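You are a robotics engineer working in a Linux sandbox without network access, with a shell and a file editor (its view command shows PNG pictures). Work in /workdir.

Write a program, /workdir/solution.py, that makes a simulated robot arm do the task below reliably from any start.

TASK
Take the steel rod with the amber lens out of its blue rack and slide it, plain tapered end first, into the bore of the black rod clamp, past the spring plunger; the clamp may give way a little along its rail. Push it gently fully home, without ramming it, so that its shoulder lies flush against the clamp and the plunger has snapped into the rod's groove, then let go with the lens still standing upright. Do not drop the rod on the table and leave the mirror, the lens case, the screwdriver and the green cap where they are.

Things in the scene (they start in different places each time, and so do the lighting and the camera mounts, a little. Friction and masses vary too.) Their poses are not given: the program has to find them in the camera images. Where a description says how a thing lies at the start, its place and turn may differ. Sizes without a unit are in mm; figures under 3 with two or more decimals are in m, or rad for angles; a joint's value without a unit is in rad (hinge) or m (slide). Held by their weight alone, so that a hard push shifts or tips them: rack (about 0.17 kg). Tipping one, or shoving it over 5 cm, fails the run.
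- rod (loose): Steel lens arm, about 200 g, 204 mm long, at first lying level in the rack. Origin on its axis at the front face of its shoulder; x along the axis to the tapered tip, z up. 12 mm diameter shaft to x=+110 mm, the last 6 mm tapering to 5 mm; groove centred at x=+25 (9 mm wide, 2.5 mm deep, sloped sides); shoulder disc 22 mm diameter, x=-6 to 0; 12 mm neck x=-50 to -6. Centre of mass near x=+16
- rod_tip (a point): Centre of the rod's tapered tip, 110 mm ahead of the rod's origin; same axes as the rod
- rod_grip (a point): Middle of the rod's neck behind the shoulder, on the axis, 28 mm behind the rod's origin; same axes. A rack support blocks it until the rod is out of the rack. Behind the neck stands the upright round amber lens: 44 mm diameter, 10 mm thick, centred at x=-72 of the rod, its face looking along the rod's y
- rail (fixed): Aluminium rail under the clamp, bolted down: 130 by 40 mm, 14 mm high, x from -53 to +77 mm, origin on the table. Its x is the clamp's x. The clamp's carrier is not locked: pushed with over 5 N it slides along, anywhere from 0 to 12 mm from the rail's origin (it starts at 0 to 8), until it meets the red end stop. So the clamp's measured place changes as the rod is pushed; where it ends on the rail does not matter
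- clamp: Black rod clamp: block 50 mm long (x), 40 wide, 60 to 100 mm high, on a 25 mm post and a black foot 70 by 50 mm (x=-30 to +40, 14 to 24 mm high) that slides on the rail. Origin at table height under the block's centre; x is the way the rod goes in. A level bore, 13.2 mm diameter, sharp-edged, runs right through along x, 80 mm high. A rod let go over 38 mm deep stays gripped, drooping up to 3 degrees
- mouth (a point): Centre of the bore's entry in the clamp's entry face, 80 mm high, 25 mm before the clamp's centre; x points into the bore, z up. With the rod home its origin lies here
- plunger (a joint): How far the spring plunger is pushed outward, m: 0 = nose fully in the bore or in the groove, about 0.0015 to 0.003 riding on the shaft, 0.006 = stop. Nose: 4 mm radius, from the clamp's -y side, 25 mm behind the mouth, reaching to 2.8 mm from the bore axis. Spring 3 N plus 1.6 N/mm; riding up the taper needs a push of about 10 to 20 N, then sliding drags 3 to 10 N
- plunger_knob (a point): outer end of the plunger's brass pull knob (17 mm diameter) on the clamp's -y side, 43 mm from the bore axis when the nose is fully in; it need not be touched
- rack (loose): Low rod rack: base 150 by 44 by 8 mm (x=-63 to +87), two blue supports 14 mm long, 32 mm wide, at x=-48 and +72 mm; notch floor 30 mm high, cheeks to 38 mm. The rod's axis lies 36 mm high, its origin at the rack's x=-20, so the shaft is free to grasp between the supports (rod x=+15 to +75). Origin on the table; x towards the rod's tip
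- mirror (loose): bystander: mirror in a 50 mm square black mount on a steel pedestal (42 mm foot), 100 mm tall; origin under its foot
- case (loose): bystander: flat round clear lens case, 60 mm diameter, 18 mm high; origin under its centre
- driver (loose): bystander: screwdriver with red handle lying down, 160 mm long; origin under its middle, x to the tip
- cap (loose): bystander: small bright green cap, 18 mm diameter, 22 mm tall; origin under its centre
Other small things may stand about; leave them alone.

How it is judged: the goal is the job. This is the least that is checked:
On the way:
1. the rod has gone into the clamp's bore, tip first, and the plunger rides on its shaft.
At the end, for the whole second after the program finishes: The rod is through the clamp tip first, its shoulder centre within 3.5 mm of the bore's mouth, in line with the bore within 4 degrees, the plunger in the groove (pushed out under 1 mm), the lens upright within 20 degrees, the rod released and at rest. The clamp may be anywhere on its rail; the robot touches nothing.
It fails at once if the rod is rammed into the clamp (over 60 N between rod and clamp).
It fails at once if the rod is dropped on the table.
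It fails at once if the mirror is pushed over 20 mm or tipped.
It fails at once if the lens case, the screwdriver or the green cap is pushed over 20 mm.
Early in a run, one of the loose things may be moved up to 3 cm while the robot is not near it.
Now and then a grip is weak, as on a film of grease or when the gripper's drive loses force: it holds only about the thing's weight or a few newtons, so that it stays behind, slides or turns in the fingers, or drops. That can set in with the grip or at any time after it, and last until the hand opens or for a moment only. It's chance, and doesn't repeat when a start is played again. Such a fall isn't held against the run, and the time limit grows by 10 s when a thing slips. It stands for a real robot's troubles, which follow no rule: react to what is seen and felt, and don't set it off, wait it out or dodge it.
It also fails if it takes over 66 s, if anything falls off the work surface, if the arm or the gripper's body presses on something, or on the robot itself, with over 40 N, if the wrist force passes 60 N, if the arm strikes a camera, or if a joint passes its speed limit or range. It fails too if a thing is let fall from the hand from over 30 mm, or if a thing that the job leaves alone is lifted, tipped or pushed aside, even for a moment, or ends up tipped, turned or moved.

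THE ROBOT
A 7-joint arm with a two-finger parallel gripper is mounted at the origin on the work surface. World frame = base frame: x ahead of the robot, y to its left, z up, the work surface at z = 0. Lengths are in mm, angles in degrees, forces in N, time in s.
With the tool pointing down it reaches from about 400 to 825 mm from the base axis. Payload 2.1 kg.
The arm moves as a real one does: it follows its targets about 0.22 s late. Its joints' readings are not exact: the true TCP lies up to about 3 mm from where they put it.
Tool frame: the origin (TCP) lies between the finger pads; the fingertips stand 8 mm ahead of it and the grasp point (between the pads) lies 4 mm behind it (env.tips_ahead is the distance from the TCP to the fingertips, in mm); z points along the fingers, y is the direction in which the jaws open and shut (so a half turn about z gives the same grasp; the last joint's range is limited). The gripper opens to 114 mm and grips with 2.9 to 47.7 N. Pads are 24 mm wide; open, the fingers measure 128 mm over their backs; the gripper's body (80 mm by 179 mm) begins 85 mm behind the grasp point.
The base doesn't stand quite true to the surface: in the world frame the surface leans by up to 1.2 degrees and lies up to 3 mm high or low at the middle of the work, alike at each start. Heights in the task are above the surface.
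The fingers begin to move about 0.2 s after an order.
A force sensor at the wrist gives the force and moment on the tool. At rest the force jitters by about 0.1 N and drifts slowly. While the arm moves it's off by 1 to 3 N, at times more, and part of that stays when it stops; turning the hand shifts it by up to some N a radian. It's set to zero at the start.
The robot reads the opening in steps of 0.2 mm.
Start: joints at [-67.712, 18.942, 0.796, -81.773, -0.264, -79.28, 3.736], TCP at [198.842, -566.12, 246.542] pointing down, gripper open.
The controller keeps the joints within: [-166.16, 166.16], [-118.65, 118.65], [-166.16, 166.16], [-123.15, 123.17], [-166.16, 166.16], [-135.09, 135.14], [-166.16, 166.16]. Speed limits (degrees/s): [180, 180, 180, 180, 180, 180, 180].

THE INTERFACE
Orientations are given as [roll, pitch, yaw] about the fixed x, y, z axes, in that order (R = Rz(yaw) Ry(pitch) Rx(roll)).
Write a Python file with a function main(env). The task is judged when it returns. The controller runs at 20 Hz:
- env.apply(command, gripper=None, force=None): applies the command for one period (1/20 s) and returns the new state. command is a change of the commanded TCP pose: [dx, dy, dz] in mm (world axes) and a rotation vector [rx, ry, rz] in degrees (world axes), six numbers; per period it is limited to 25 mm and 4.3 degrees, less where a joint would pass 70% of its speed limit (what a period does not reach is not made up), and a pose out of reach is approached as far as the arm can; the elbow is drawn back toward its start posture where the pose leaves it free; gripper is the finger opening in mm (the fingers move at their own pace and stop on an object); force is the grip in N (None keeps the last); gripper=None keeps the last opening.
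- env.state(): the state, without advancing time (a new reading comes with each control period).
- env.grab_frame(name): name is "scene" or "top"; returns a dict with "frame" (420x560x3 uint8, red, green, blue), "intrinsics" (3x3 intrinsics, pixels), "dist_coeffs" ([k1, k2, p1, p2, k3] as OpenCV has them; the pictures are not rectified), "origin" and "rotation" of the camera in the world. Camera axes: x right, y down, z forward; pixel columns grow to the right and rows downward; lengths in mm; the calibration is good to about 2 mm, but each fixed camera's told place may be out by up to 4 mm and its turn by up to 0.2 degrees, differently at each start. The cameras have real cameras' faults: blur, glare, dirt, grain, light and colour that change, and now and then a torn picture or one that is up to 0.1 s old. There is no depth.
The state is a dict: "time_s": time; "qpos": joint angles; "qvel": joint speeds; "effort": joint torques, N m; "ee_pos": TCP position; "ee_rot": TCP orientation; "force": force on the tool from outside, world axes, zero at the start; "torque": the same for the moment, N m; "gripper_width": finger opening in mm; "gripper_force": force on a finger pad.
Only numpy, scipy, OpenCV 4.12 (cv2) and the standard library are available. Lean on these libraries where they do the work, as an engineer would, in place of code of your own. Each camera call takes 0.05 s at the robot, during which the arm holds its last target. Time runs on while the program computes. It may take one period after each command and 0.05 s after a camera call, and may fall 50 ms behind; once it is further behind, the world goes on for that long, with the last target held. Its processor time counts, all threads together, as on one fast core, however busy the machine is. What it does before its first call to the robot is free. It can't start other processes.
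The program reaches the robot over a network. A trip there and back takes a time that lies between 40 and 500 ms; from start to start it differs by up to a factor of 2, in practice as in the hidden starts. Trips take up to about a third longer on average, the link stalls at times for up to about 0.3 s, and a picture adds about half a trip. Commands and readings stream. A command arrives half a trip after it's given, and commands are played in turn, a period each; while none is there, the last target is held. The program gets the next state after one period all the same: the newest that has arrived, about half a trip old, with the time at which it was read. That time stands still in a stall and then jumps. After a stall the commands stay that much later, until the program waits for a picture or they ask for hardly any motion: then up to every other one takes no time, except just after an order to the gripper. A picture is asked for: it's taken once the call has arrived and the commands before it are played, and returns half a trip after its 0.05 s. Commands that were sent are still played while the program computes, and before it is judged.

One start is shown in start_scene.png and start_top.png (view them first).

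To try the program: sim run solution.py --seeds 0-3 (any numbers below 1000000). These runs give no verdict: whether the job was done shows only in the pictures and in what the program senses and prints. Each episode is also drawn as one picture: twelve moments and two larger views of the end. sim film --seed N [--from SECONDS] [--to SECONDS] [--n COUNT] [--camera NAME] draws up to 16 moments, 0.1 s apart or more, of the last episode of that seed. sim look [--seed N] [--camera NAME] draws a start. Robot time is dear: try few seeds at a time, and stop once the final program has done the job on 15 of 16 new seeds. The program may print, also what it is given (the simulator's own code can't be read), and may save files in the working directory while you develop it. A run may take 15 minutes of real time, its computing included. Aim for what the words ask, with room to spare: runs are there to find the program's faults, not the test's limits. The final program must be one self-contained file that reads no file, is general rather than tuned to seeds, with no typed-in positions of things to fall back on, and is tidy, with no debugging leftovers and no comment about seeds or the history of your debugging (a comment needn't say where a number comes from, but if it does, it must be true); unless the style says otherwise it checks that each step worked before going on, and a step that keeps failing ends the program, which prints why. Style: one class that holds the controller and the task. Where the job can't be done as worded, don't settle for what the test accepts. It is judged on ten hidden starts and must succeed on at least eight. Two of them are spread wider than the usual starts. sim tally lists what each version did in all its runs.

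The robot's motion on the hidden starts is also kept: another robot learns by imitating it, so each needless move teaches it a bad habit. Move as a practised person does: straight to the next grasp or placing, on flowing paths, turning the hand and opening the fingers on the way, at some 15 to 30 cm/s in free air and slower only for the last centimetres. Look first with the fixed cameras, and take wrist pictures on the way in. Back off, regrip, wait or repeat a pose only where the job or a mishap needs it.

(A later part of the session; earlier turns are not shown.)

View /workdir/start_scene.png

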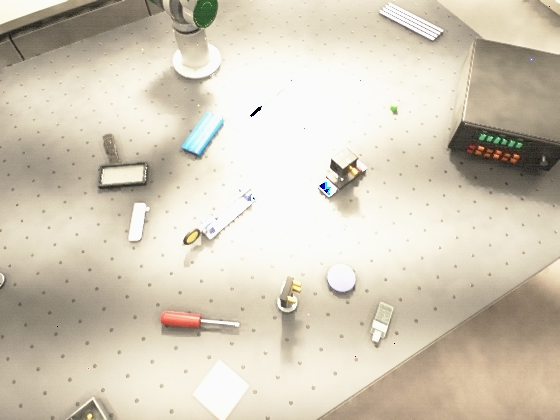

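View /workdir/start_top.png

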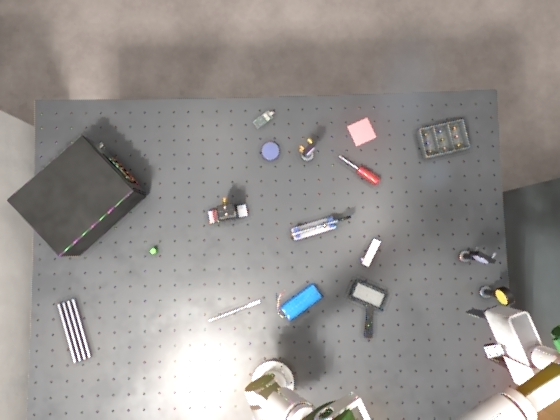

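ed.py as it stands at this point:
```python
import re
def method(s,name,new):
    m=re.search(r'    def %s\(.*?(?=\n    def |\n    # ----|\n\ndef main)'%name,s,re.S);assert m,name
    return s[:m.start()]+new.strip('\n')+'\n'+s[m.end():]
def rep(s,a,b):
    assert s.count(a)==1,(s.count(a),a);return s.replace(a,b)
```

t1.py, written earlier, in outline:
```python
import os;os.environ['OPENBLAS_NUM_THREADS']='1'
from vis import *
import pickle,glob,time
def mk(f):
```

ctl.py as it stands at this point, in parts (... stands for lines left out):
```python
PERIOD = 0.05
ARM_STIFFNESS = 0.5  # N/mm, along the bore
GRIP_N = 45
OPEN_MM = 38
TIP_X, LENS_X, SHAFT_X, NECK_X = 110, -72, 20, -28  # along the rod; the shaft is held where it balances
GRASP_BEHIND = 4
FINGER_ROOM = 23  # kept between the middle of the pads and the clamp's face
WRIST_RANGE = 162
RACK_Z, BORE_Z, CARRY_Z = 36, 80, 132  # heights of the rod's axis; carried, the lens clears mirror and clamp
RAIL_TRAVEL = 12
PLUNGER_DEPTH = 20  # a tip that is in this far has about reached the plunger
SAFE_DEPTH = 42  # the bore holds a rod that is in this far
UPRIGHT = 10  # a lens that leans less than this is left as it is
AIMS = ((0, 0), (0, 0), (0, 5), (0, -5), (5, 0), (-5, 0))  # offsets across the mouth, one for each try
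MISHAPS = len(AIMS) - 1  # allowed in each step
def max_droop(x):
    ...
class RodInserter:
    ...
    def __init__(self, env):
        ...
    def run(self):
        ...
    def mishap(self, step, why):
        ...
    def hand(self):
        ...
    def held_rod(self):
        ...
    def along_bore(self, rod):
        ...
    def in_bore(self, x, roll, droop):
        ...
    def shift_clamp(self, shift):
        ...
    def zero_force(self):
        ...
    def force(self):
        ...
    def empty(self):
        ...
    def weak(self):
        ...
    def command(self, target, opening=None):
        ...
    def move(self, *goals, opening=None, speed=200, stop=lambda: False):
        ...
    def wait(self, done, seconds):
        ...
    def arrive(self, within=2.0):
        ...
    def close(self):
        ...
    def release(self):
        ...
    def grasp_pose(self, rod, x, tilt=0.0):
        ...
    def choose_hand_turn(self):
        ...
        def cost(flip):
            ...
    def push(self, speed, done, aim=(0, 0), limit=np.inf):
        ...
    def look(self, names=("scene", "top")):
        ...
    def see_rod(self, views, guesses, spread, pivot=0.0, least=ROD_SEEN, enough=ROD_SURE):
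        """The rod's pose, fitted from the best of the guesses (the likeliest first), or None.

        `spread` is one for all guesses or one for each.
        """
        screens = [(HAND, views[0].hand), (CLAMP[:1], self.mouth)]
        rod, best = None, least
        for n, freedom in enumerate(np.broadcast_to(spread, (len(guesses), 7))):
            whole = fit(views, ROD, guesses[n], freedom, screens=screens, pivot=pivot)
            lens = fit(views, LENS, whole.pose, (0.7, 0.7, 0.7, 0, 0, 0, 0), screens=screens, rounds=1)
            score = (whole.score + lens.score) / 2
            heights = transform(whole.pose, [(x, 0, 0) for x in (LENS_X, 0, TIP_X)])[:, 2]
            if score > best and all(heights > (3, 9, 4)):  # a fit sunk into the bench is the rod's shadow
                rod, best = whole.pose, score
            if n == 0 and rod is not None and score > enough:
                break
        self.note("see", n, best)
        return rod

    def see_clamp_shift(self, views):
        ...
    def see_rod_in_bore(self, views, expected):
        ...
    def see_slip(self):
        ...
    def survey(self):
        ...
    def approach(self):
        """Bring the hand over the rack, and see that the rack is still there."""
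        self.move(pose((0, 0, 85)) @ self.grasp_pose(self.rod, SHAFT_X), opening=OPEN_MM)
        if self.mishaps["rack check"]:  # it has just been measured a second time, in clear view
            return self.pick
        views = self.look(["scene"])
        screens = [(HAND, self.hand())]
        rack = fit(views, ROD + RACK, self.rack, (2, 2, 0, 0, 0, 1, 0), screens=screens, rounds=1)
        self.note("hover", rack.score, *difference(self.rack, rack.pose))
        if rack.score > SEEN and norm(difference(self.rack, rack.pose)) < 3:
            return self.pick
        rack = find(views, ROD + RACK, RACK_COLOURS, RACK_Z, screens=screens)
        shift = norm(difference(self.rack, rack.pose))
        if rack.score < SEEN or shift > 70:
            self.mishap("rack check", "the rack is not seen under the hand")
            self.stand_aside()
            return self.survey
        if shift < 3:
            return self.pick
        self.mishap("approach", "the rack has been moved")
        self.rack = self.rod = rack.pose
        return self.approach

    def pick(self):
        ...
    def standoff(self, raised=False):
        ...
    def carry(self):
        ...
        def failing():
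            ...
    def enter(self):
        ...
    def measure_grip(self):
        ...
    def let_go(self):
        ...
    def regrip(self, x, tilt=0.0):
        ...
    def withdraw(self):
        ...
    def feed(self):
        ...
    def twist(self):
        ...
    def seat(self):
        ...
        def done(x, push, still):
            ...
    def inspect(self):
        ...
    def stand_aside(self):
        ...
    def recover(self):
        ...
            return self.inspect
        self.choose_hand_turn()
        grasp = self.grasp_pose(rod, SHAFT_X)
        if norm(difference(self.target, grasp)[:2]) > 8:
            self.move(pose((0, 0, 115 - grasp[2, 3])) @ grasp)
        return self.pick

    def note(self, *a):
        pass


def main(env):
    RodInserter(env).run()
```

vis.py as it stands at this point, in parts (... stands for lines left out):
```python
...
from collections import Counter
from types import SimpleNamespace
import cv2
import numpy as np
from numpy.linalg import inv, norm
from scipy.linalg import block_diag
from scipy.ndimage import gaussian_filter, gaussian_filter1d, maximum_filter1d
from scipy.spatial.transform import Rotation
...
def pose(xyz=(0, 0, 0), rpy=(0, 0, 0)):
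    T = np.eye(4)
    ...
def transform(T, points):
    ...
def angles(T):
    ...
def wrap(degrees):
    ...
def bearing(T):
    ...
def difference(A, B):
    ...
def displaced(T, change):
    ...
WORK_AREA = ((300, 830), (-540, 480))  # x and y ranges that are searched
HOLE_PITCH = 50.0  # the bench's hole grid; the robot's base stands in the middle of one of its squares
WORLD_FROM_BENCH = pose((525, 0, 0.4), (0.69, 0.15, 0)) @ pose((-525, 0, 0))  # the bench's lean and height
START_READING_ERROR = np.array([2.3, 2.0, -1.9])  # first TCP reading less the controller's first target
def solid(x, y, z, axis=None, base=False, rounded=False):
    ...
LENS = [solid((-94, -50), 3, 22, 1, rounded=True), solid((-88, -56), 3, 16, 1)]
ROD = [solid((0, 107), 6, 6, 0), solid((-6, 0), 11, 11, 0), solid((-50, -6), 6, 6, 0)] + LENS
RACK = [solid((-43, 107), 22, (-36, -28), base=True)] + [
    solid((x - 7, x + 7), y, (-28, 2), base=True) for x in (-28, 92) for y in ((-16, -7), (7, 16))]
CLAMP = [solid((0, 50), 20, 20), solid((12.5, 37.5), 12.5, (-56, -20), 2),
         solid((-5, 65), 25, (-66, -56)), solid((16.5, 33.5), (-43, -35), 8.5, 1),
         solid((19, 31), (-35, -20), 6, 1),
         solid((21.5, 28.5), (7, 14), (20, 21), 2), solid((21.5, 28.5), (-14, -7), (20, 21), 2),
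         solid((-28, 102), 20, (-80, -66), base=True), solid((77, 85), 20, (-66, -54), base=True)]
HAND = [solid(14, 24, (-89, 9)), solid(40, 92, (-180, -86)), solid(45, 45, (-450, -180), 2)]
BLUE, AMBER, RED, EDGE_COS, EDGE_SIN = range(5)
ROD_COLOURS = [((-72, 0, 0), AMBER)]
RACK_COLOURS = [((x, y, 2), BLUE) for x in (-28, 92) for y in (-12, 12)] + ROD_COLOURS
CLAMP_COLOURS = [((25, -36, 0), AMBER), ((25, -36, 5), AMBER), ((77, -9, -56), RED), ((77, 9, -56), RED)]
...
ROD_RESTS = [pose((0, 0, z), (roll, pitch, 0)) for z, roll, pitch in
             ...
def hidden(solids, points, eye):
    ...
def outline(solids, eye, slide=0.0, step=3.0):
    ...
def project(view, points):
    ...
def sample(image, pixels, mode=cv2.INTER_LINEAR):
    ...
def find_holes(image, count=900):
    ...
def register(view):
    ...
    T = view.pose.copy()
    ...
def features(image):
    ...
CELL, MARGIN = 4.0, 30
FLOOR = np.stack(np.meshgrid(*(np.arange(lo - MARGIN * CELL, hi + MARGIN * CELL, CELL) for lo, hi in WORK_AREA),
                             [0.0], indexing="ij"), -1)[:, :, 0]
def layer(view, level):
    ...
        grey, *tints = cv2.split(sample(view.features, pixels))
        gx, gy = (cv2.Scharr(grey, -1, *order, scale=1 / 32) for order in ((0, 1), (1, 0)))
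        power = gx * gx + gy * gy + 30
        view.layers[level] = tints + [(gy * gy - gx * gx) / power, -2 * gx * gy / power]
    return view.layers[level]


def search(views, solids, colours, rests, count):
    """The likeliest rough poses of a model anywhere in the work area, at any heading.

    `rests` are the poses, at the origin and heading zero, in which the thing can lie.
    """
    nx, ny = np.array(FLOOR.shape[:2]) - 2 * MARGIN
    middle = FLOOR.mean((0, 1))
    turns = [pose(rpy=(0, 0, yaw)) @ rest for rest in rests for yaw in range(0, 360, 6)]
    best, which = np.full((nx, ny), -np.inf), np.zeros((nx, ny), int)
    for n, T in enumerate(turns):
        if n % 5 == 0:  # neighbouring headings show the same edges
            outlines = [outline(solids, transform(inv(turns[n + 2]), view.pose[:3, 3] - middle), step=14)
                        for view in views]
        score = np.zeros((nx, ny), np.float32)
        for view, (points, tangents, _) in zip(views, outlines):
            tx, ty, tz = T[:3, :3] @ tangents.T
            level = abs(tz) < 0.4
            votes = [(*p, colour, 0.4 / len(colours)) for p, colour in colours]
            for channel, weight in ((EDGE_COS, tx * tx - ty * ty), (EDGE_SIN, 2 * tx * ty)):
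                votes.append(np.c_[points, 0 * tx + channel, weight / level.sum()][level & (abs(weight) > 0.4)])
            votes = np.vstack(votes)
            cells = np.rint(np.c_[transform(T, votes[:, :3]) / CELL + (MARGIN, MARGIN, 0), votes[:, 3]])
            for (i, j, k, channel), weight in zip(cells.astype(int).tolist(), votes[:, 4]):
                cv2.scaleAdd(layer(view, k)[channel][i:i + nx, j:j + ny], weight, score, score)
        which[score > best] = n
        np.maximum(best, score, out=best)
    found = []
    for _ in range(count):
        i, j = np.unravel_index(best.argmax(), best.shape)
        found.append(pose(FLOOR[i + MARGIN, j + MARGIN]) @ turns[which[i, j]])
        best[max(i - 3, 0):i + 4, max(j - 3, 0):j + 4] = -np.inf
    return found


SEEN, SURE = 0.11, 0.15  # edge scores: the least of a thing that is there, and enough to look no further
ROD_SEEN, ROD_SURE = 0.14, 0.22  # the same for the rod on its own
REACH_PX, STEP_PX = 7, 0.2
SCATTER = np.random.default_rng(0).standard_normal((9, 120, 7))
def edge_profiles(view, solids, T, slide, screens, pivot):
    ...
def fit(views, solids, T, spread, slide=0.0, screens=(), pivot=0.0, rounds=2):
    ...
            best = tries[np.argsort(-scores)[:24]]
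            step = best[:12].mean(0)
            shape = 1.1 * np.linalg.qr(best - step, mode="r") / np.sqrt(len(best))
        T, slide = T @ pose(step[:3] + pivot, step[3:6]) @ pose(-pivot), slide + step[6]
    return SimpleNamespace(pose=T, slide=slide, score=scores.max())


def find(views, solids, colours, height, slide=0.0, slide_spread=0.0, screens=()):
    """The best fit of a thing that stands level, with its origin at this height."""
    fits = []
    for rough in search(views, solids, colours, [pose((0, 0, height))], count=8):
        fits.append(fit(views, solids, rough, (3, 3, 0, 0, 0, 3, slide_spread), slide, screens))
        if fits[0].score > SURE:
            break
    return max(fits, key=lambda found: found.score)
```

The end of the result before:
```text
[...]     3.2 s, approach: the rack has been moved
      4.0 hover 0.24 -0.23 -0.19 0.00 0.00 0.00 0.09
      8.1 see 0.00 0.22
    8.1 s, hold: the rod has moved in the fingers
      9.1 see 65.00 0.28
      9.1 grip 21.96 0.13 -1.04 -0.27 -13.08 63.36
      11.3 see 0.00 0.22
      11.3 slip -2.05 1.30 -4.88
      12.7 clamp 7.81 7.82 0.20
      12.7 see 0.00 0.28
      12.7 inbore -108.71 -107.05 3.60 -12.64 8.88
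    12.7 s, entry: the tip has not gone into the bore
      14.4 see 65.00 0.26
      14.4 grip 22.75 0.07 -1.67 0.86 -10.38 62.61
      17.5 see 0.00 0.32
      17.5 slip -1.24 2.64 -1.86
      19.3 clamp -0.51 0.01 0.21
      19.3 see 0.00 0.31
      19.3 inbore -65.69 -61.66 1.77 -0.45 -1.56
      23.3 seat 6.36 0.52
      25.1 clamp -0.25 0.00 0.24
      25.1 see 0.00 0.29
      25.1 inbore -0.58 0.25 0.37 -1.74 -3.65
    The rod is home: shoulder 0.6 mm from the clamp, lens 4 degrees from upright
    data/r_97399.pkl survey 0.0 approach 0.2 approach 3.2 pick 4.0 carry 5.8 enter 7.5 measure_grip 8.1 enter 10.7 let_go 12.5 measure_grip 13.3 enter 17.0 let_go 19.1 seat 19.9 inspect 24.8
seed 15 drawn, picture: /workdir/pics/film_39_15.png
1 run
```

```bash
cd /workdir; python3 - <<'E'
from ed import *
v=open('vis.py').read()
v+='''

def lens_score(views, rod, screens):
    """How well the lens alone matches: the long edges match even when a fit is out along the rod."""
    return fit(views, LENS, rod, (0.7, 0.7, 0.7, 0, 0, 0, 0), screens=screens, rounds=1).score
'''
open('vis.py','w').write(v)
s=open('ctl.py').read()
s=rep(s,"""            lens = fit(views, LENS, whole.pose, (0.7, 0.7, 0.7, 0, 0, 0, 0), screens=screens, rounds=1)
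            score = (whole.score + lens.score) / 2""","""            score = (whole.score + lens_score(views, whole.pose, screens)) / 2""")
s=rep(s,"        if rack.score > SEEN and norm(difference(self.rack, rack.pose)) < 3:","""        clear = rack.score > SEEN and lens_score(views, rack.pose, screens) > ROD_SURE
        if clear and norm(difference(self.rack, rack.pose)) < 3:""")
s=rep(s,"roll < 15","roll < 13")
open('ctl.py','w').write(s)
E
cat > t8.py <<'E'
from t1 import *
for fn in sorted(glob.glob('data/r_*')):
    L,FR,M=pickle.load(open(fn,'rb'))
    tag,s,V,mouth,grip,rod=[f for f in FR if f[0]=='approach'][-1]
    sc=[(HAND,inv(WORLD_FROM_BENCH)@pose(s['ee_pos'],s['ee_rot']))]
    V=[SimpleNamespace(**{**v,'image':v['image'].astype('f4')},layers={}) for v in V];o=''
    for d in((0,0),(6,0),(-6,0),(12,0),(-12,0),(25,0),(-25,0),(0,6),(0,-6),(0,12)):
        T=rod@pose((*d,0));r=fit(V,ROD+RACK,T,(2,2,0,0,0,1,0),screens=sc,rounds=1);l=lens_score(V,r.pose,sc)
        o+=' %.2f%s'%(l,'*' if r.score>SEEN and l>ROD_SURE and norm(difference(T,r.pose))<3 else ' ')
    r=find(V,ROD+RACK,RACK_COLOURS,36,screens=sc);print(o,'| %.2f %.1f'%(r.score,norm(difference(rod,r.pose))))
E
python3 t8.py
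cat > build.py <<'E'
import re
s=open('vis.py').read()+open('ctl.py').read()
s=s.replace("\n    def note(self, *a):\n        pass\n","")
s=re.sub(r"(?m)^ *self\.note\(.*\n","",s)
open('solution.py','w').write(s)
E
python3 build.py; awk 'length>120' solution.py; sed -n '/the job$/,$p' solution.py
```

```text
 0.31* 0.31  0.31  0.13  0.20  0.04  0.04  0.31  0.31  0.31  | 0.24 0.4
 0.36* 0.35  0.35  0.08  0.08  0.05  0.05  0.36  0.36  0.02  | 0.23 0.8
 0.31* 0.31  0.30  0.29  0.29  0.02  0.05  0.31  0.31  0.02  | 0.21 0.4
 0.30* 0.29  0.29  0.14  0.28  0.16  0.04  0.29  0.30  0.05  | 0.23 1.0
 0.34* 0.34  0.34  0.10  0.11  0.13  0.04  0.34  0.34  0.35  | 0.27 0.5
 0.31* 0.31  0.31  0.10  0.25  0.07  0.09  0.31  0.31  0.02  | 0.21 1.5
 0.21  0.21  0.21  0.15  0.07  0.17  0.04  0.21  0.21  0.13  | 0.20 0.4
 0.18  0.10  0.15  0.12  0.13  0.06  0.13  0.16  0.16  0.04  | 0.20 0.4
 0.20  0.05  0.17  0.08  0.06  0.10  0.05  0.20  0.20  0.19  | 0.14 191.5
 0.30* 0.29  0.30  0.14  0.22  0.10  0.03  0.30  0.30  0.30  | 0.23 0.7
 0.32* 0.32  0.32  0.12  0.14  0.04  0.05  0.32  0.32  0.02  | 0.25 0.5
 0.33* 0.32  0.33  0.10  0.17  0.04  0.02  0.33  0.32  0.31  | 0.23 1.4
 0.36* 0.35  0.35  0.36  0.35  0.07  0.05  0.36  0.36  0.35  | 0.24 1.1
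 0.27* 0.27  0.27  0.07  0.26  0.08  0.08  0.26* 0.27  0.04  | 0.18 3.9
 0.28* 0.28  0.28  0.27  0.03  0.05  0.04  0.28  0.28  0.05  | 0.24 0.4
 0.00  0.00  0.00  0.00  0.00  0.00  0.00  0.00  0.00  0.00  | 0.23 0.7
 0.24* 0.23  0.24  0.05  0.09  0.05  0.04  0.24  0.23  0.06  | 0.22 0.4
 0.34* 0.33  0.33  0.18  0.26  0.08  0.04  0.33  0.33  0.04  | 0.26 0.7
 0.29* 0.28  0.28  0.12  0.06  0.11  0.05  0.28  0.29  0.03  | 0.24 0.8
 0.22  0.21  0.23  0.31  0.13  0.11  0.02  0.23  0.22  0.27  | 0.19 1.0
# ---------------------------------------------------------------- the job

PERIOD = 0.05
ARM_STIFFNESS = 0.5  # N/mm, along the bore
GRIP_N = 45
OPEN_MM = 38
TIP_X, LENS_X, SHAFT_X, NECK_X = 110, -72, 20, -28  # along the rod; the shaft is held where it balances
GRASP_BEHIND = 4
FINGER_ROOM = 23  # kept between the middle of the pads and the clamp's face
WRIST_RANGE = 162
RACK_Z, BORE_Z, CARRY_Z = 36, 80, 132  # heights of the rod's axis; carried, the lens clears mirror and clamp
RAIL_TRAVEL = 12
PLUNGER_DEPTH = 20  # a tip that is in this far has about reached the plunger
SAFE_DEPTH = 42  # the bore holds a rod that is in this far
UPRIGHT = 10  # a lens that leans less than this is left as it is
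AIMS = ((0, 0), (0, 0), (0, 5), (0, -5), (5, 0), (-5, 0))  # offsets across the mouth, one for each try
MISHAPS = len(AIMS) - 1  # allowed in each step


def max_droop(x):
    """How far a rod can hang down in the bore with its shoulder at x."""
    return np.degrees(1.6 / np.clip(x + TIP_X - 12, 8, 50))


class RodInserter:
    """Controller and task. Poses are in the bench frame; each step returns the step to take next."""

    def __init__(self, env):
        self.env = env
        self.state = env.state()
        self.target = pose(-START_READING_ERROR) @ self.hand()
        self.cameras = {}
        self.scene_eye = None
        self.mishaps = Counter()
        self.rack = self.rod = self.mouth = None  # the rack's pose is that of the rod lying in it
        self.travel = None  # how far the clamp can still give way
        self.down = None  # the hand's turn against a level, upright rod
        self.grip = None  # the hand's pose in the rod's frame
        self.tare = np.zeros(3)

    def run(self):
        step = self.survey
        try:
            while step:
                step = step()
        except RuntimeError as error:
            print("Giving up:", error)

    def mishap(self, step, why):
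        self.mishaps[step] += 1
        if self.mishaps[step] > MISHAPS:
            raise RuntimeError(f"{step} keeps failing: {why}")
        print(f"{self.state['time_s']:.1f} s, {step}: {why}")

    # ---- arm and gripper

    def hand(self):
        return inv(WORLD_FROM_BENCH) @ pose(self.state["ee_pos"], self.state["ee_rot"])

    def held_rod(self):
        return self.hand() @ inv(self.grip)

    def along_bore(self, rod):
        return (inv(self.mouth) @ rod)[0, 3]

    def in_bore(self, x, roll, droop):
        return self.mouth @ pose(rpy=(roll, -droop, 0)) @ pose((x, 0, 0))

    def shift_clamp(self, shift):
        self.mouth, self.travel = self.mouth @ pose((shift, 0, 0)), self.travel - shift

    def zero_force(self):
        self.tare += self.force()

    def force(self):
        return self.state["force"] @ WORLD_FROM_BENCH[:3, :3] - self.tare

    def empty(self):
        return self.state["gripper_width"] < 6

    def weak(self):
        return self.state["gripper_force"] < GRIP_N / 2

    def command(self, target, opening=None):
        change = difference(self.target, target).reshape(2, 3) @ WORLD_FROM_BENCH[:3, :3].T
        self.state = self.env.apply(change.ravel(), opening, None if opening is None else GRIP_N)
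        self.target = target

    def move(self, *goals, opening=None, speed=200, stop=lambda: False):
        """Run through the goals on one path with rounded corners; False if `stop` cut it short."""
        start = self.target
        legs = np.array([difference(a, b) for a, b in zip((start,) + goals, goals)])
        length, turn = norm(legs[:, :3], axis=1), norm(legs[:, 3:], axis=1)
        lasts = np.max([length / speed, np.sqrt(length / 170), turn / 45, np.sqrt(turn / 50)], axis=0) + PERIOD
        begins = np.r_[0, np.cumsum(lasts[:-1] - 0.55 * np.minimum(lasts[:-1], lasts[1:]))]
        for t in np.arange(0, begins[-1] + lasts[-1], PERIOD) + PERIOD:
            target = start
            for leg, phase in zip(legs, np.clip((t - begins) / lasts, 0, 1)):
                target = displaced(target, leg * (1 - np.cos(np.pi * phase)) / 2)
            self.command(target, opening)
            opening = None
            if stop():
                return False
        return True

    def wait(self, done, seconds):
        for _ in range(round(seconds / PERIOD)):
            if done():
                break
            self.command(self.target)
        return done()

    def arrive(self, within=2.0):
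        """Let the arm catch up, and make up for any motion that its limits have cut off."""
        if not self.wait(lambda: norm(difference(self.target, self.hand())) < within, 0.9):
            if norm(difference(self.target, self.hand())) > 5:
                goal, self.target = self.target, self.hand()
                self.move(goal)
                self.wait(lambda: norm(difference(goal, self.hand())) < within, 0.5)

    def close(self):
        """Shut the fingers; True if they stop on something as thick as the rod."""
        self.command(self.target, 0)
        self.wait(lambda: self.state["gripper_width"] < OPEN_MM - 8, 1.0)
        self.zero_force()
        self.wait(lambda: not self.weak() or self.empty(), 0.7)
        return 9 < self.state["gripper_width"] < 14

    def release(self):
        """Take the load off the springy arm, so that it does not jump, and open the fingers.

        Returns the hand's last pose with the fingers shut.
        """
        axes = self.mouth[:3, :3]
        lead = difference(self.hand(), self.target)[:3] @ axes
        load = self.force() @ axes
        load[0] = min(load[0] + ARM_STIFFNESS * lead[0], 0)
        relief = axes @ (np.clip(load * (1.4, 0.7, 0.2), -8, 8) - np.clip(lead, -38, 38))
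        for share, opening in ((0.5, None), (0.5, None), (0, None), (0, OPEN_MM)):
            self.command(pose(share * relief) @ self.target, opening)
        left_at = self.hand()
        if not self.wait(lambda: self.state["gripper_width"] > 24, 2.0):
            raise RuntimeError("the fingers do not open")
        return left_at

    def grasp_pose(self, rod, x, tilt=0.0):
        """The hand across the rod at `x`, tilted about the rod from above, its tips clear of the bench."""
        centre = transform(rod, (x, 0, 0))
        sink = min(GRASP_BEHIND, centre[2] - self.env.tips_ahead - 3)
        return pose(centre, (tilt, *angles(rod)[1:])) @ pose((0, 0, -sink)) @ self.down

    def choose_hand_turn(self):
        """Of the two ways to hold the rod, take the nearer one that the last joint can carry through."""
        def cost(flip):
            stations = [self.hand(), self.rod @ flip, self.mouth @ flip]
            turns = wrap(np.diff([angles(T)[2] for T in stations]))
            swings = np.diff([bearing(T) for T in stations])
            joint = self.state["qpos"][6] + np.cumsum(swings - turns)
            return abs(turns[0]) + 50 * max(abs(joint).max() - WRIST_RANGE, 0)
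        self.down = min((pose(rpy=(180, 0, yaw)) for yaw in (0, 180)), key=cost)

    def push(self, speed, done, aim=(0, 0), limit=np.inf):
        """Slide the rod along the bore, slower as it resists, yielding sideways, until `done`.

        `speed` and `done` are given the shoulder's place along the bore, `done` also the resistance
        and whether the rod stands still. Returns False if the rod jams or is lost.
        """
        start = inv(self.mouth) @ self.target @ inv(self.grip)
        place, turn, aim = start[:3, 3], angles(start), np.array(aim, float)
        trail = {}
        for _ in range(round(7 / PERIOD)):
            now = self.state["time_s"]
            if now < max(trail, default=-1) + 1e-6:  # never push on for long without fresh readings
                self.wait(lambda: self.state["time_s"] > now, 1.0)
                now = self.state["time_s"]
            force = self.force() @ self.mouth[:3, :3]
            x = trail[now] = self.along_bore(self.held_rod())
            earlier = [past for t, past in trail.items() if t < now - 0.14]
            if self.empty() or norm(force) > 32:
                return False
            if done(x, -force[0], bool(earlier) and x - earlier[-1] < 0.5):
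                return True
            place[0] += PERIOD * speed(x) * np.clip(1 + force[0] / 28, 0.25, 1)
            place[0] = min(place[0], limit + max(-force[0] - 5, 0) / ARM_STIFFNESS)
            aim += np.clip(force[1:] * (0.06, 0.03), -0.3, 0.3)
            place[1:] += 0.3 * (aim - place[1:])
            turn[1:] *= 0.7
            self.command(self.mouth @ pose(place, turn) @ self.grip)
        return False

    # ---- looking

    def look(self, names=("scene", "top")):
        views = []
        for name in names:
            shot = self.env.grab_frame(name)
            self.state = self.env.state()
            view = SimpleNamespace(image=shot["frame"].astype(np.float32), layers={}, hand=self.hand(),
                                   K=np.array(shot["intrinsics"], float), dist=np.array(shot["dist_coeffs"], float),
                                   pose=inv(WORLD_FROM_BENCH) @ pose(shot["origin"], shot["rotation"]))
            if self.cameras.get(name) is None:
                self.cameras[name] = register(view)
            if self.cameras[name] is not None:
                view.pose = self.cameras[name]
            views.append(view)
        return views

    def see_rod(self, views, guesses, spread, pivot=0.0, least=ROD_SEEN, enough=ROD_SURE):
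        """The rod's pose, fitted from the best of the guesses (the likeliest first), or None.

        `spread` is one for all guesses or one for each.
        """
        screens = [(HAND, views[0].hand), (CLAMP[:1], self.mouth)]
        rod, best = None, least
        for n, freedom in enumerate(np.broadcast_to(spread, (len(guesses), 7))):
            whole = fit(views, ROD, guesses[n], freedom, screens=screens, pivot=pivot)
            score = (whole.score + lens_score(views, whole.pose, screens)) / 2
            heights = transform(whole.pose, [(x, 0, 0) for x in (LENS_X, 0, TIP_X)])[:, 2]
            if score > best and all(heights > (3, 9, 4)):  # a fit sunk into the bench is the rod's shadow
                rod, best = whole.pose, score
            if n == 0 and rod is not None and score > enough:
                break
        return rod

    def see_clamp_shift(self, views):
        """Follow the clamp along its rail."""
        seen = fit(views, [part for part in CLAMP if not part.base], self.mouth @ pose((self.travel / 2, 0, 0)),
                   (4, 0, 0, 0, 0, 0, 0), screens=[(HAND, views[0].hand)], rounds=1)
        shift = np.clip((inv(self.mouth) @ seen.pose)[0, 3], self.travel - RAIL_TRAVEL, self.travel)
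        if seen.score > SEEN:
            self.shift_clamp(shift)

    def see_rod_in_bore(self, views, expected):
        """Measure clamp and rod; the shoulder's place along the bore, or None if the rod is not in line."""
        self.see_clamp_shift(views[:1])
        x, roll = self.along_bore(expected), angles(expected)[0]
        guesses = [(x, roll + turn) for turn in range(0, 180, 23)]
        guesses += [(s, roll + turn) for s in np.arange(min(x + 8, 0), max(x - 65, -110), -8) for turn in (0, 60, 120)]
        rod = self.see_rod(views, [self.in_bore(s, r, droop) for s, r in guesses
                                   for droop in np.arange(1, max_droop(s), 3)], (3, 0.7, 1.5, 9, 1, 0, 0))
        if rod is None:
            return None
        lens = transform(inv(self.mouth) @ rod, (LENS_X, 0, 0))
        x = lens[0] - LENS_X
        droop = np.clip(np.degrees(lens[2] / lens[0]), max_droop(0), max_droop(x))
        self.rod = self.in_bore(x, wrap(2 * angles(rod)[0]) / 2, droop)
        return x

    def see_slip(self):
        """Whether the lens has left the place where the grip should put it."""
        views = self.look()
        expected = views[0].hand @ inv(self.grip)
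        rod = self.see_rod(views, [expected], (3, 1, 1.5, 9, 1.5, 0.5, 0), SHAFT_X,
                           least=ROD_SEEN if self.mishaps["hold"] else ROD_SURE)
        if rod is None:
            return True
        moved = (transform(rod, (LENS_X, 0, 0)) - transform(expected, (LENS_X, 0, 0))) @ self.mouth[:3, :3]
        return abs(moved[0]) > 5 or abs(moved[2]) > 7

    # ---- steps

    def survey(self):
        views = self.look()
        rack = find(views, ROD + RACK, RACK_COLOURS, RACK_Z)
        clamp = find(views, CLAMP, CLAMP_COLOURS, BORE_Z, slide=-4.0, slide_spread=3.0)
        if min(rack.score, clamp.score) < SEEN:
            self.mishap("survey", "the rack or the clamp is not seen")
            return self.survey
        self.rack = self.rod = rack.pose
        self.scene_eye = views[0].pose[:3, 3]
        self.mouth, self.travel = clamp.pose, RAIL_TRAVEL + clamp.slide
        self.choose_hand_turn()
        return self.approach

    def approach(self):
        """Bring the hand over the rack, and see that the rack is still there."""
        self.move(pose((0, 0, 85)) @ self.grasp_pose(self.rod, SHAFT_X), opening=OPEN_MM)
        if self.mishaps["rack check"]:  # it has just been measured a second time, in clear view
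            return self.pick
        views = self.look(["scene"])
        screens = [(HAND, self.hand())]
        rack = fit(views, ROD + RACK, self.rack, (2, 2, 0, 0, 0, 1, 0), screens=screens, rounds=1)
        clear = rack.score > SEEN and lens_score(views, rack.pose, screens) > ROD_SURE
        if clear and norm(difference(self.rack, rack.pose)) < 3:
            return self.pick
        rack = find(views, ROD + RACK, RACK_COLOURS, RACK_Z, screens=screens)
        shift = norm(difference(self.rack, rack.pose))
        if rack.score < SEEN or shift > 70:
            self.mishap("rack check", "the rack is not seen under the hand")
            self.stand_aside()
            return self.survey
        if shift < 3:
            return self.pick
        self.mishap("approach", "the rack has been moved")
        self.rack = self.rod = rack.pose
        return self.approach

    def pick(self):
        grasp = self.grasp_pose(self.rod, SHAFT_X)
        self.zero_force()
        if self.move(grasp, speed=120, stop=lambda: norm(self.force()) > 10):
            self.arrive(within=9)
            if self.close():
                if self.weak():
                    self.mishap("pick", "the grip is weak")
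                    self.release()
                    return self.pick
                self.grip = inv(self.rod) @ grasp
                return self.carry
        self.mishap("pick", "the fingers did not close on the shaft")
        self.release()
        self.move(pose((0, 0, 85)) @ grasp)
        return self.recover

    def standoff(self, raised=False):
        """The hand's pose, jaws level, with the rod's tip just before the mouth, or raised above that."""
        jaws = self.grip[:3, 1] * self.down[1, 1]
        place = (-TIP_X - 24, 0, CARRY_Z - BORE_Z) if raised else (-TIP_X - 12, 0, 0)
        return self.mouth @ pose(place, (-np.degrees(np.arctan2(jaws[2], jaws[1])), 0, 0)) @ self.grip

    def carry(self):
        """Lift the rod and bring it before the mouth; set it back if the grip fails during the lift."""
        grasp = self.target

        def failing():
            return self.empty() or (self.weak() and norm(difference(grasp, self.target)[:2]) < 20)

        lifted = pose((0, 0, CARRY_Z - self.rod[2, 3])) @ grasp
        if self.move(lifted, self.standoff(raised=True), self.standoff(), stop=failing) or self.empty():
            return self.enter
        self.mishap("carry", "the grip has gone weak")
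        self.move(pose((0, 0, 25)) @ grasp, pose((0, 0, 1)) @ grasp, stop=self.empty)
        self.arrive(within=5)
        self.release()
        self.move(lifted)
        return self.recover

    def enter(self):
        """Feed the shaft into the bore and past the plunger, as far as the fingers allow."""
        if not self.empty():
            self.arrive(within=3)
        if self.empty():
            self.mishap("carry", "the rod has slipped out of the fingers")
            return self.recover
        if self.see_slip():
            self.mishap("hold", "the rod has moved in the fingers")
            return self.measure_grip
        self.zero_force()
        lean = max(-self.target[:3, 2] @ self.mouth[:3, 0], 0)
        goal = -(self.grip[0, 3] + FINGER_ROOM + 35 * lean)
        face = self.travel - TIP_X + 10  # a hard stop before this is the clamp's face, not the plunger
        self.push(lambda x: 40 if x < 4 - TIP_X else 60,
                  lambda x, push, still: x > goal - 9 or (x < face and push > 10),
                  AIMS[self.mishaps["entry"]], goal)
        return self.let_go

    def measure_grip(self):
        """Show both ends of the rod to the scene camera, and find how it now sits in the fingers."""
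        raised = self.standoff(raised=True)
        sight = self.scene_eye - raised[:3, 3]
        turn = wrap(2 * (np.degrees(np.arctan2(sight[1], sight[0])) + 90 - angles(self.mouth)[2])) / 2
        turn = np.clip(turn, *(self.state["qpos"][6] + np.array([-WRIST_RANGE, WRIST_RANGE])))
        self.move(displaced(raised, np.array([0, 0, 0, 0, 0, turn])), stop=self.empty)
        self.arrive()
        if self.empty():
            return self.enter
        x, (roll, pitch, yaw) = self.grip[0, 3], angles(self.held_rod())
        pads = transform(self.held_rod(), (x, 0, 0))
        guesses = [(x, r, 0) for r in range(0, 180, 30)]
        guesses += [(held, 0, p) for p in range(-42, 43, 6) for held in range(14, 80, 9) if abs(p) < 7 or held < 35]
        rod = self.see_rod(self.look(["scene"]),
                           [pose(pads, (roll + r, pitch + p, yaw)) @ pose((-held, 0, 0)) for held, r, p in guesses],
                           (3, 0, 4, 9, 2, 0, 0), x, enough=1)
        if rod is None:
            self.mishap("hold", "the rod is not seen in the fingers")
            return self.measure_grip
        self.grip = inv(rod) @ self.hand()
        self.move(self.standoff(raised=True), self.standoff(), stop=self.empty)
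        return self.enter

    def let_go(self):
        """Open the fingers only once the rod is seen to be in the bore."""
        views = self.look()
        expected = views[0].hand @ inv(self.grip)
        x = self.see_rod_in_bore(views, expected)
        if x is None or x + TIP_X < PLUNGER_DEPTH:
            if self.empty():
                return self.enter
            self.mishap("entry", "the tip has not gone into the bore")
            self.move(self.standoff(), speed=80)
            return self.measure_grip if self.mishaps["entry"] == 1 else self.enter
        crept = difference(views[0].hand, self.release())[:3] @ self.mouth[:3, 0]
        if abs(x - self.along_bore(expected)) > 8 or x + TIP_X < SAFE_DEPTH:
            self.mishap("feed", "the rod has not gone in as far as planned")
            return self.inspect
        self.rod = self.rod @ pose((crept, 0, 0))
        return self.seat

    def regrip(self, x, tilt=0.0):
        grasp = self.grasp_pose(self.rod, x, tilt)
        self.move(grasp)
        self.grip = inv(self.rod) @ grasp
        self.arrive(within=9)
        if self.close():
            return True
        self.mishap("regrip", "the fingers did not close on the rod")
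        self.withdraw()
        return False

    def withdraw(self):
        self.release()
        self.move(self.target @ pose((0, 0, -90)))
        self.arrive(within=8)

    def feed(self):
        """Take a fresh hold of a rod that has stopped short, and push it past the plunger."""
        if not self.regrip(SHAFT_X):
            return self.inspect
        goal = -(SHAFT_X + FINGER_ROOM)
        self.push(lambda x: 50, lambda x, push, still: x > goal - 9, limit=goal)
        return self.let_go

    def twist(self):
        """The hand's tilts before and after a turn that stands the lens up, as far as the reach allows."""
        roll = angles(self.rod)[0]
        if abs(roll) < UPRIGHT:
            return 0.0, 0.0
        neck = transform(self.rod, (NECK_X, 0, 0))[:2]
        room = np.degrees(np.arcsin(np.clip((np.array([415, 800]) - norm(neck)) / 400, -0.5, 0.5)))
        low, high = sorted(room * -np.sign(self.mouth[:2, 1] @ neck))
        before = np.clip(roll, low, high)
        return before, np.clip(before - roll, low, high)

    def seat(self):
        """Take the rod by its neck and push until shoulder, clamp and end stop are all in touch."""
        before, after = self.twist()
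        if not self.regrip(NECK_X, before):
            return self.inspect
        if before != after:
            self.rod = self.rod @ pose(rpy=(after - before, 0, 0))
            self.move(self.rod @ self.grip)
            self.arrive(within=4)
            if abs(angles(self.rod)[0]) >= UPRIGHT or abs(after - before) > 40:
                self.mishap("twist", "the lens lay far over")
                self.release()
                return self.inspect
            self.zero_force()

        def done(x, push, still):
            short = self.travel - x
            firm = np.interp(short, (5, 12), (10, 28))  # a stop short of home takes more to be believed
            return self.weak() or short < -12 or (still and push > firm)

        self.push(lambda x: 55 if x < -16 else 28, done)
        self.rod = self.held_rod()
        if self.weak():
            self.mishap("seat", "the grip has gone weak")
            self.release()
        else:
            self.shift_clamp(self.travel)
            self.rod = self.in_bore(min(self.along_bore(self.rod), 0), angles(self.rod)[0], 0)
            self.withdraw()
        return self.inspect

    def inspect(self):
        """With the fingers open, see what remains to be done."""
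        x = self.see_rod_in_bore(self.look(), self.rod)
        if x is None:
            self.mishap("inspection", "the rod is not seen in the clamp")
            return self.recover
        roll = abs(angles(self.rod)[0])
        report = f"shoulder {max(-x, 0):.1f} mm from the clamp, lens {roll:.0f} degrees from upright"
        withdrawn = self.target[2, 3] > BORE_Z + 40
        if withdrawn and x > -2.5 and roll < 13:
            print("The rod is home:", report)
            return None
        if withdrawn:
            self.mishap("inspection", report)
        return self.seat if x + TIP_X > SAFE_DEPTH else self.feed

    def stand_aside(self):
        """Swing the arm out of the cameras' way."""
        self.move(pose((0, 0, max(130 - self.target[2, 3], 0))) @ self.target,
                  pose((0, 0, 220 - self.target[2, 3]), (0, 0, min(28, 42 - bearing(self.target)))) @ self.target,
                  opening=OPEN_MM)

    def recover(self):
        """Find a rod that has left the fingers, in the rack or wherever it fell, and go for it again."""
        self.command(self.target, OPEN_MM)
        self.arrive()
        rod = self.see_rod(self.look(["scene"]), [self.rack], (3, 1.5, 0, 8, 0, 1, 0), least=ROD_SURE)
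        if rod is None:
            self.stand_aside()
            views = self.look()
            rough = [T @ pose(rpy=(roll, 0, 0)) for T in search(views, ROD, ROD_COLOURS, ROD_RESTS, 4)
                     for roll in (0, 45, 90, 135)]
            on_bench = [T for T in rough if T[2, 3] < 20]
            spreads = [(3, 3, 3, 12, 3, 3, 0)] * len(rough) + [(3, 3, 0, 12, 0, 3, 0)] * len(on_bench)
            rod = self.see_rod(views, rough + on_bench, spreads, enough=1)
        if rod is None:
            self.mishap("recovery", "the rod is nowhere to be seen")
            return self.recover
        self.rod = rod
        if norm(transform(inv(self.mouth) @ rod, (TIP_X, 0, 0))[1:]) < 10:
            return self.inspect
        self.choose_hand_turn()
        grasp = self.grasp_pose(rod, SHAFT_X)
        if norm(difference(self.target, grasp)[:2]) > 8:
            self.move(pose((0, 0, 115 - grasp[2, 3])) @ grasp)
        return self.pick


def main(env):
    RodInserter(env).run()
```

```bash
cd /workdir; python3 - <<'E'
from ed import *
v=open('vis.py').read()
v+='''

def likeness(before, after, solids, T, screens):
    """How alike a thing's edges are in two pictures from one camera, in the worse of its two directions."""
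    (a, jacobian), (b, _) = (edge_profiles(view, solids, T, 0.0, screens, 0.0) for view in (before, after))
    weights = jacobian[:, :2].T ** 2
    ab, aa, bb = (weights @ product.sum(1) for product in (a * b, a * a, b * b))
    return min(ab / np.sqrt(aa * bb + 1e-9))
'''
v=rep(v,"rests, count):","rests, count, near=None):")
v=rep(v,"anywhere in the work area, at any heading.","at any heading, in the whole work area or `near` a place.")
v=rep(v,"    found = []\n","    if near is not None:\n        best[norm(FLOOR[MARGIN:-MARGIN, MARGIN:-MARGIN, :2] - near, axis=2) > 60] = -np.inf\n    found = []\n")
v=rep(v,"slide_spread=0.0, screens=()):","slide_spread=0.0, screens=(), near=None):");v=rep(v,"count=8)","8, near)")
open('vis.py','w').write(v)
s=open('ctl.py').read()
a=s.index("        rack = fit(views, ROD + RACK, self.rack");b=s.index('            self.mishap("rack check"')
s=s[:a]+'''        if likeness(self.scene, views[0], ROD + RACK, self.rack, screens) > 0.5:
            return self.pick
        rack = find(views, ROD + RACK, RACK_COLOURS, RACK_Z, screens=screens, near=self.rack[:2, 3])
        if rack.score < SEEN:
'''+s[b:]
s=rep(s,"if shift < 3:","if norm(difference(self.rack, rack.pose)) < 3:")
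s=rep(s,"rack.pose\n        return self.approach","rack.pose\n        self.scene = views[0]\n        return self.approach")
s=rep(s,"self.scene_eye = None","self.scene = None  # the scene picture in which the rack was measured")
s=rep(s,"self.scene_eye = views[0].pose[:3, 3]","self.scene = views[0]");s=rep(s,"self.scene_eye -","self.scene.pose[:3, 3] -")
s=rep(s,"        self.cameras = {}\n","        self.cameras = {}  # poses corrected on the hole grid\n")
s=rep(s,"Returns False if the rod jams or is lost.","It also ends if the rod jams or is lost.")
s=rep(s,'''            if self.empty() or norm(force) > 32:
                return False
            if done(x, -force[0], bool(earlier) and x - earlier[-1] < 0.5):
                return True
''','''            still = bool(earlier) and x - earlier[-1] < 0.5
            if self.empty() or norm(force) > JAM_N or done(x, -force[0], still):
                return
''')
s=rep(s,"@ self.grip)\n        return False\n","@ self.grip)\n");s=rep(s,"GRIP_N = 45\n","GRIP_N, JAM_N = 45, 32\n")
s=rep(s,"        if abs(x - self.along_bore(expected)) > 8 or","        lag = self.along_bore(expected) - x\n        if abs(lag) > 8 or")
s=rep(s,"pose((crept, 0, 0))","pose((crept + lag / 2, 0, 0))  # midway between what is seen and what is felt")
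s=rep(s,"(inv(self.mouth) @ seen.pose)[0, 3]","self.along_bore(seen.pose)")
s=rep(s,"def along_bore(self, rod):\n        return (inv(self.mouth) @ rod)","def along_bore(self, T):\n        return (inv(self.mouth) @ T)")
s=rep(s,"    def survey(self):\n",'    def survey(self):\n        """Find the rack and the clamp with both cameras."""\n')
s=rep(s,"    def pick(self):\n",'    def pick(self):\n        """Come down on the shaft and grip it."""\n')
s=rep(s,"tilt=0.0):\n        grasp =",'tilt=0.0):\n        """Take the rod, which the bore now holds, at `x`; True if that worked."""\n        grasp =')
s=rep(s,"        room = np.degrees(np.arcsin(np.clip((np.array([415, 800]) - norm(neck)) / 400, -0.5, 0.5)))","        room = np.degrees(np.arcsin(np.clip((REACH - norm(neck)) / WRIST_TO_TCP, -0.5, 0.5)))")
s=rep(s,"WRIST_RANGE = 162\n","WRIST_RANGE = 162  # of the last joint\nWRIST_TO_TCP = 400\nREACH = np.array([415, 800])  # of the wrist, from the base axis\n")
open('ctl.py','w').write(s)
E
cat > t8.py <<'E'
from t1 import *
for fn in sorted(glob.glob('data/r_*')):
    L,FR,M=pickle.load(open(fn,'rb'))
    tag,s,V,mouth,grip,rod=[f for f in FR if f[0]=='approach'][-1]
    sc=[(HAND,inv(WORLD_FROM_BENCH)@pose(s['ee_pos'],s['ee_rot']))]
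    A,B=[SimpleNamespace(**{**v,'image':v['image'].astype('f4')},layers={}) for v in (FR[0][2][0],V[0])];o=''
    for d in((0,0),(3,0),(-6,0),(12,0),(-14,0),(25,0),(-25,0),(0,3),(0,-6),(0,12)):
        u=project(B,transform(rod,(*d,0)))-project(B,rod[:3,3])
        C=SimpleNamespace(**{**vars(B),'image':cv2.warpAffine(B.image,np.c_[np.eye(2),u],(560,420))})
        o+=' %5.2f'%likeness(A,C,ROD+RACK,rod,sc)
    r=find([B],ROD+RACK,RACK_COLOURS,36,screens=sc,near=rod[:2,3]+20);print(o,'| %.2f'%r.score,difference(rod,r.pose)[[0,1,5]])
E
python3 t8.py; python3 build.py;  awk 'length>120' solution.py
```

```text
  0.95  0.12  0.04  0.01  0.11  0.02  0.09  0.13  0.22 -0.09 | 0.24 [-0.03  0.42 -0.07]
  0.96  0.06  0.08 -0.03  0.01 -0.00 -0.07  0.12  0.10 -0.03 | 0.23 [ 0.44 -0.13 -0.66]
  0.98  0.03  0.03 -0.03 -0.03 -0.03  0.01  0.00  0.04 -0.03 | 0.21 [0.33 0.21 0.01]
  0.98  0.04 -0.00  0.04  0.06  0.01  0.04  0.03  0.09 -0.10 | 0.23 [-0.44 -0.66  0.58]
  0.98  0.16 -0.04 -0.01 -0.04 -0.02 -0.08  0.05  0.13 -0.10 | 0.27 [0.13 0.43 0.09]
  0.98  0.10  0.08  0.05  0.02  0.07  0.10 -0.05  0.19  0.05 | 0.21 [-0.93 -0.45  1.07]
  0.99  0.04  0.08 -0.12  0.09 -0.00  0.07  0.13  0.15  0.03 | 0.20 [0.32 0.07 0.16]
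  0.97  0.04  0.07  0.05  0.03 -0.09  0.00 -0.06  0.21 -0.03 | 0.20 [-0.17 -0.12 -0.35]
  0.67 -0.05  0.10  0.19  0.04  0.03 -0.01 -0.16  0.27  0.08 | 0.14 [-28.67  58.91 179.47]
  0.93  0.10  0.01  0.06  0.04 -0.04 -0.01  0.04  0.22 -0.13 | 0.23 [-0.36 -0.47  0.31]
  0.96  0.03 -0.09  0.05  0.02  0.04  0.06 -0.08  0.23  0.03 | 0.25 [-0.37  0.07  0.3 ]
  0.96  0.13  0.00 -0.02  0.10 -0.09 -0.12  0.15  0.17 -0.08 | 0.23 [-0.92 -0.02  1.08]
  0.99  0.06  0.06  0.03  0.09 -0.00  0.02  0.06  0.16 -0.09 | 0.24 [-0.53 -0.65  0.71]
  0.98  0.08  0.01  0.06  0.03 -0.07 -0.02  0.07  0.14  0.01 | 0.18 [-3.1   0.04  2.38]
  0.98  0.14  0.08  0.05  0.06 -0.02  0.00  0.16 -0.02  0.00 | 0.24 [ 0.05 -0.43  0.02]
  0.93  0.02  0.09 -0.00  0.04  0.03  0.08 -0.00  0.11 -0.07 | 0.23 [-0.63  0.34 -0.19]
  0.81  0.02 -0.05  0.01  0.05  0.01  0.06 -0.09  0.03  0.09 | 0.22 [-0.38 -0.11  0.12]
  0.86  0.01 -0.01  0.01  0.01  0.01  0.02  0.06  0.08 -0.06 | 0.26 [-0.4   0.02  0.6 ]
  0.95 -0.03  0.07  0.05  0.12  0.02  0.05 -0.01  0.16 -0.05 | 0.24 [-0.37 -0.3   0.67]
  0.76 -0.04  0.15  0.08  0.08  0.05  0.01 -0.02  0.25 -0.02 | 0.19 [-0.82  0.15 -0.57]
```

```bash
cd /workdir; python3 - <<'E'
from ed import *
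s=open('ctl.py').read()
s=rep(s,"        if rack.score < SEEN:\n","        change = difference(self.rack, rack.pose)\n        if rack.score < SURE or abs(change[5]) > 45:\n")
s=rep(s,"if norm(difference(self.rack, rack.pose)) < 3:","if norm(change) < 3:")
open('ctl.py','w').write(s)
E
python3 build.py; sim run solution.py --seeds 100-107
```

```text
seed 100: ran (16.41 s, 1.08 s of it while the program computed)
  peaks (forces smoothed over 0.04 s; joint_speed as a share of its limit): {'wrist_N': 11.67, 'joint_speed': 0.3}
  printed:
    The rod is home: shoulder 1.3 mm from the clamp, lens 1 degrees from upright
seed 101: ran (18.0 s, 1.43 s of it while the program computed)
  peaks (forces smoothed over 0.04 s; joint_speed as a share of its limit): {'wrist_N': 12.22, 'joint_speed': 0.24}
  printed:
    The rod is home: shoulder 0.0 mm from the clamp, lens 5 degrees from upright
seed 102: ran (17.63 s, 1.41 s of it while the program computed)
  peaks (forces smoothed over 0.04 s; joint_speed as a share of its limit): {'wrist_N': 13.05, 'joint_speed': 0.22}
  printed:
    The rod is home: shoulder 0.6 mm from the clamp, lens 4 degrees from upright
seed 103: ran (17.83 s, 1.3 s of it while the program computed)
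  peaks (forces smoothed over 0.04 s; joint_speed as a share of its limit): {'wrist_N': 13.49, 'joint_speed': 0.22}
  printed:
    12.0 s, seat: the grip has gone weak
    The rod is home: shoulder 0.0 mm from the clamp, lens 4 degrees from upright
seed 104: ran (16.94 s, 0.97 s of it while the program computed)
  peaks (forces smoothed over 0.04 s; joint_speed as a share of its limit): {'wrist_N': 11.98, 'joint_speed': 0.25}
  printed:
    The rod is home: shoulder 0.5 mm from the clamp, lens 4 degrees from upright
seed 105: ran (17.84 s, 1.36 s of it while the program computed)
  peaks (forces smoothed over 0.04 s; joint_speed as a share of its limit): {'wrist_N': 14.79, 'joint_speed': 0.27}
  printed:
    The rod is home: shoulder 0.0 mm from the clamp, lens 1 degrees from upright
seed 106: ran (17.06 s, 0.68 s of it while the program computed)
  peaks (forces smoothed over 0.04 s; joint_speed as a share of its limit): {'wrist_N': 12.71, 'joint_speed': 0.24}
  printed:
    The rod is home: shoulder 0.4 mm from the clamp, lens 3 degrees from upright
seed 107: ran (39.44 s, 10.5 s of it while the program computed)
  peaks (forces smoothed over 0.04 s; joint_speed as a share of its limit): {'wrist_N': 14.6, 'joint_speed': 0.37}
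  printed:
    14.1 s, regrip: the fingers did not close on the rod
    15.9 s, inspection: shoulder 99.9 mm from the clamp, lens 15 degrees from upright
    18.9 s, regrip: the fingers did not close on the rod
    20.7 s, inspection: shoulder 78.5 mm from the clamp, lens 15 degrees from upright
    23.5 s, regrip: the fingers did not close on the rod
    25.3 s, inspection: shoulder 97.4 mm from the clamp, lens 14 degrees from upright
    28.2 s, regrip: the fingers did not close on the rod
    30.0 s, inspection: shoulder 98.6 mm from the clamp, lens 17 degrees from upright
    33.2 s, regrip: the fingers did not close on the rod
    35.1 s, inspection: shoulder 101.1 mm from the clamp, lens 18 degrees from upright
    Giving up: regrip keeps failing: the fingers did not close on the rod
seed 100 drawn, picture: /workdir/pics/film_47_100.png
seed 101 drawn, picture: /workdir/pics/film_47_101.png
seed 102 drawn, picture: /workdir/pics/film_47_102.png
seed 103 drawn, picture: /workdir/pics/film_47_103.png
seed 104 drawn, picture: /workdir/pics/film_47_104.png
seed 105 drawn, picture: /workdir/pics/film_47_105.png
seed 106 drawn, picture: /workdir/pics/film_47_106.png
seed 107 drawn, picture: /workdir/pics/film_47_107.png
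8 run
```

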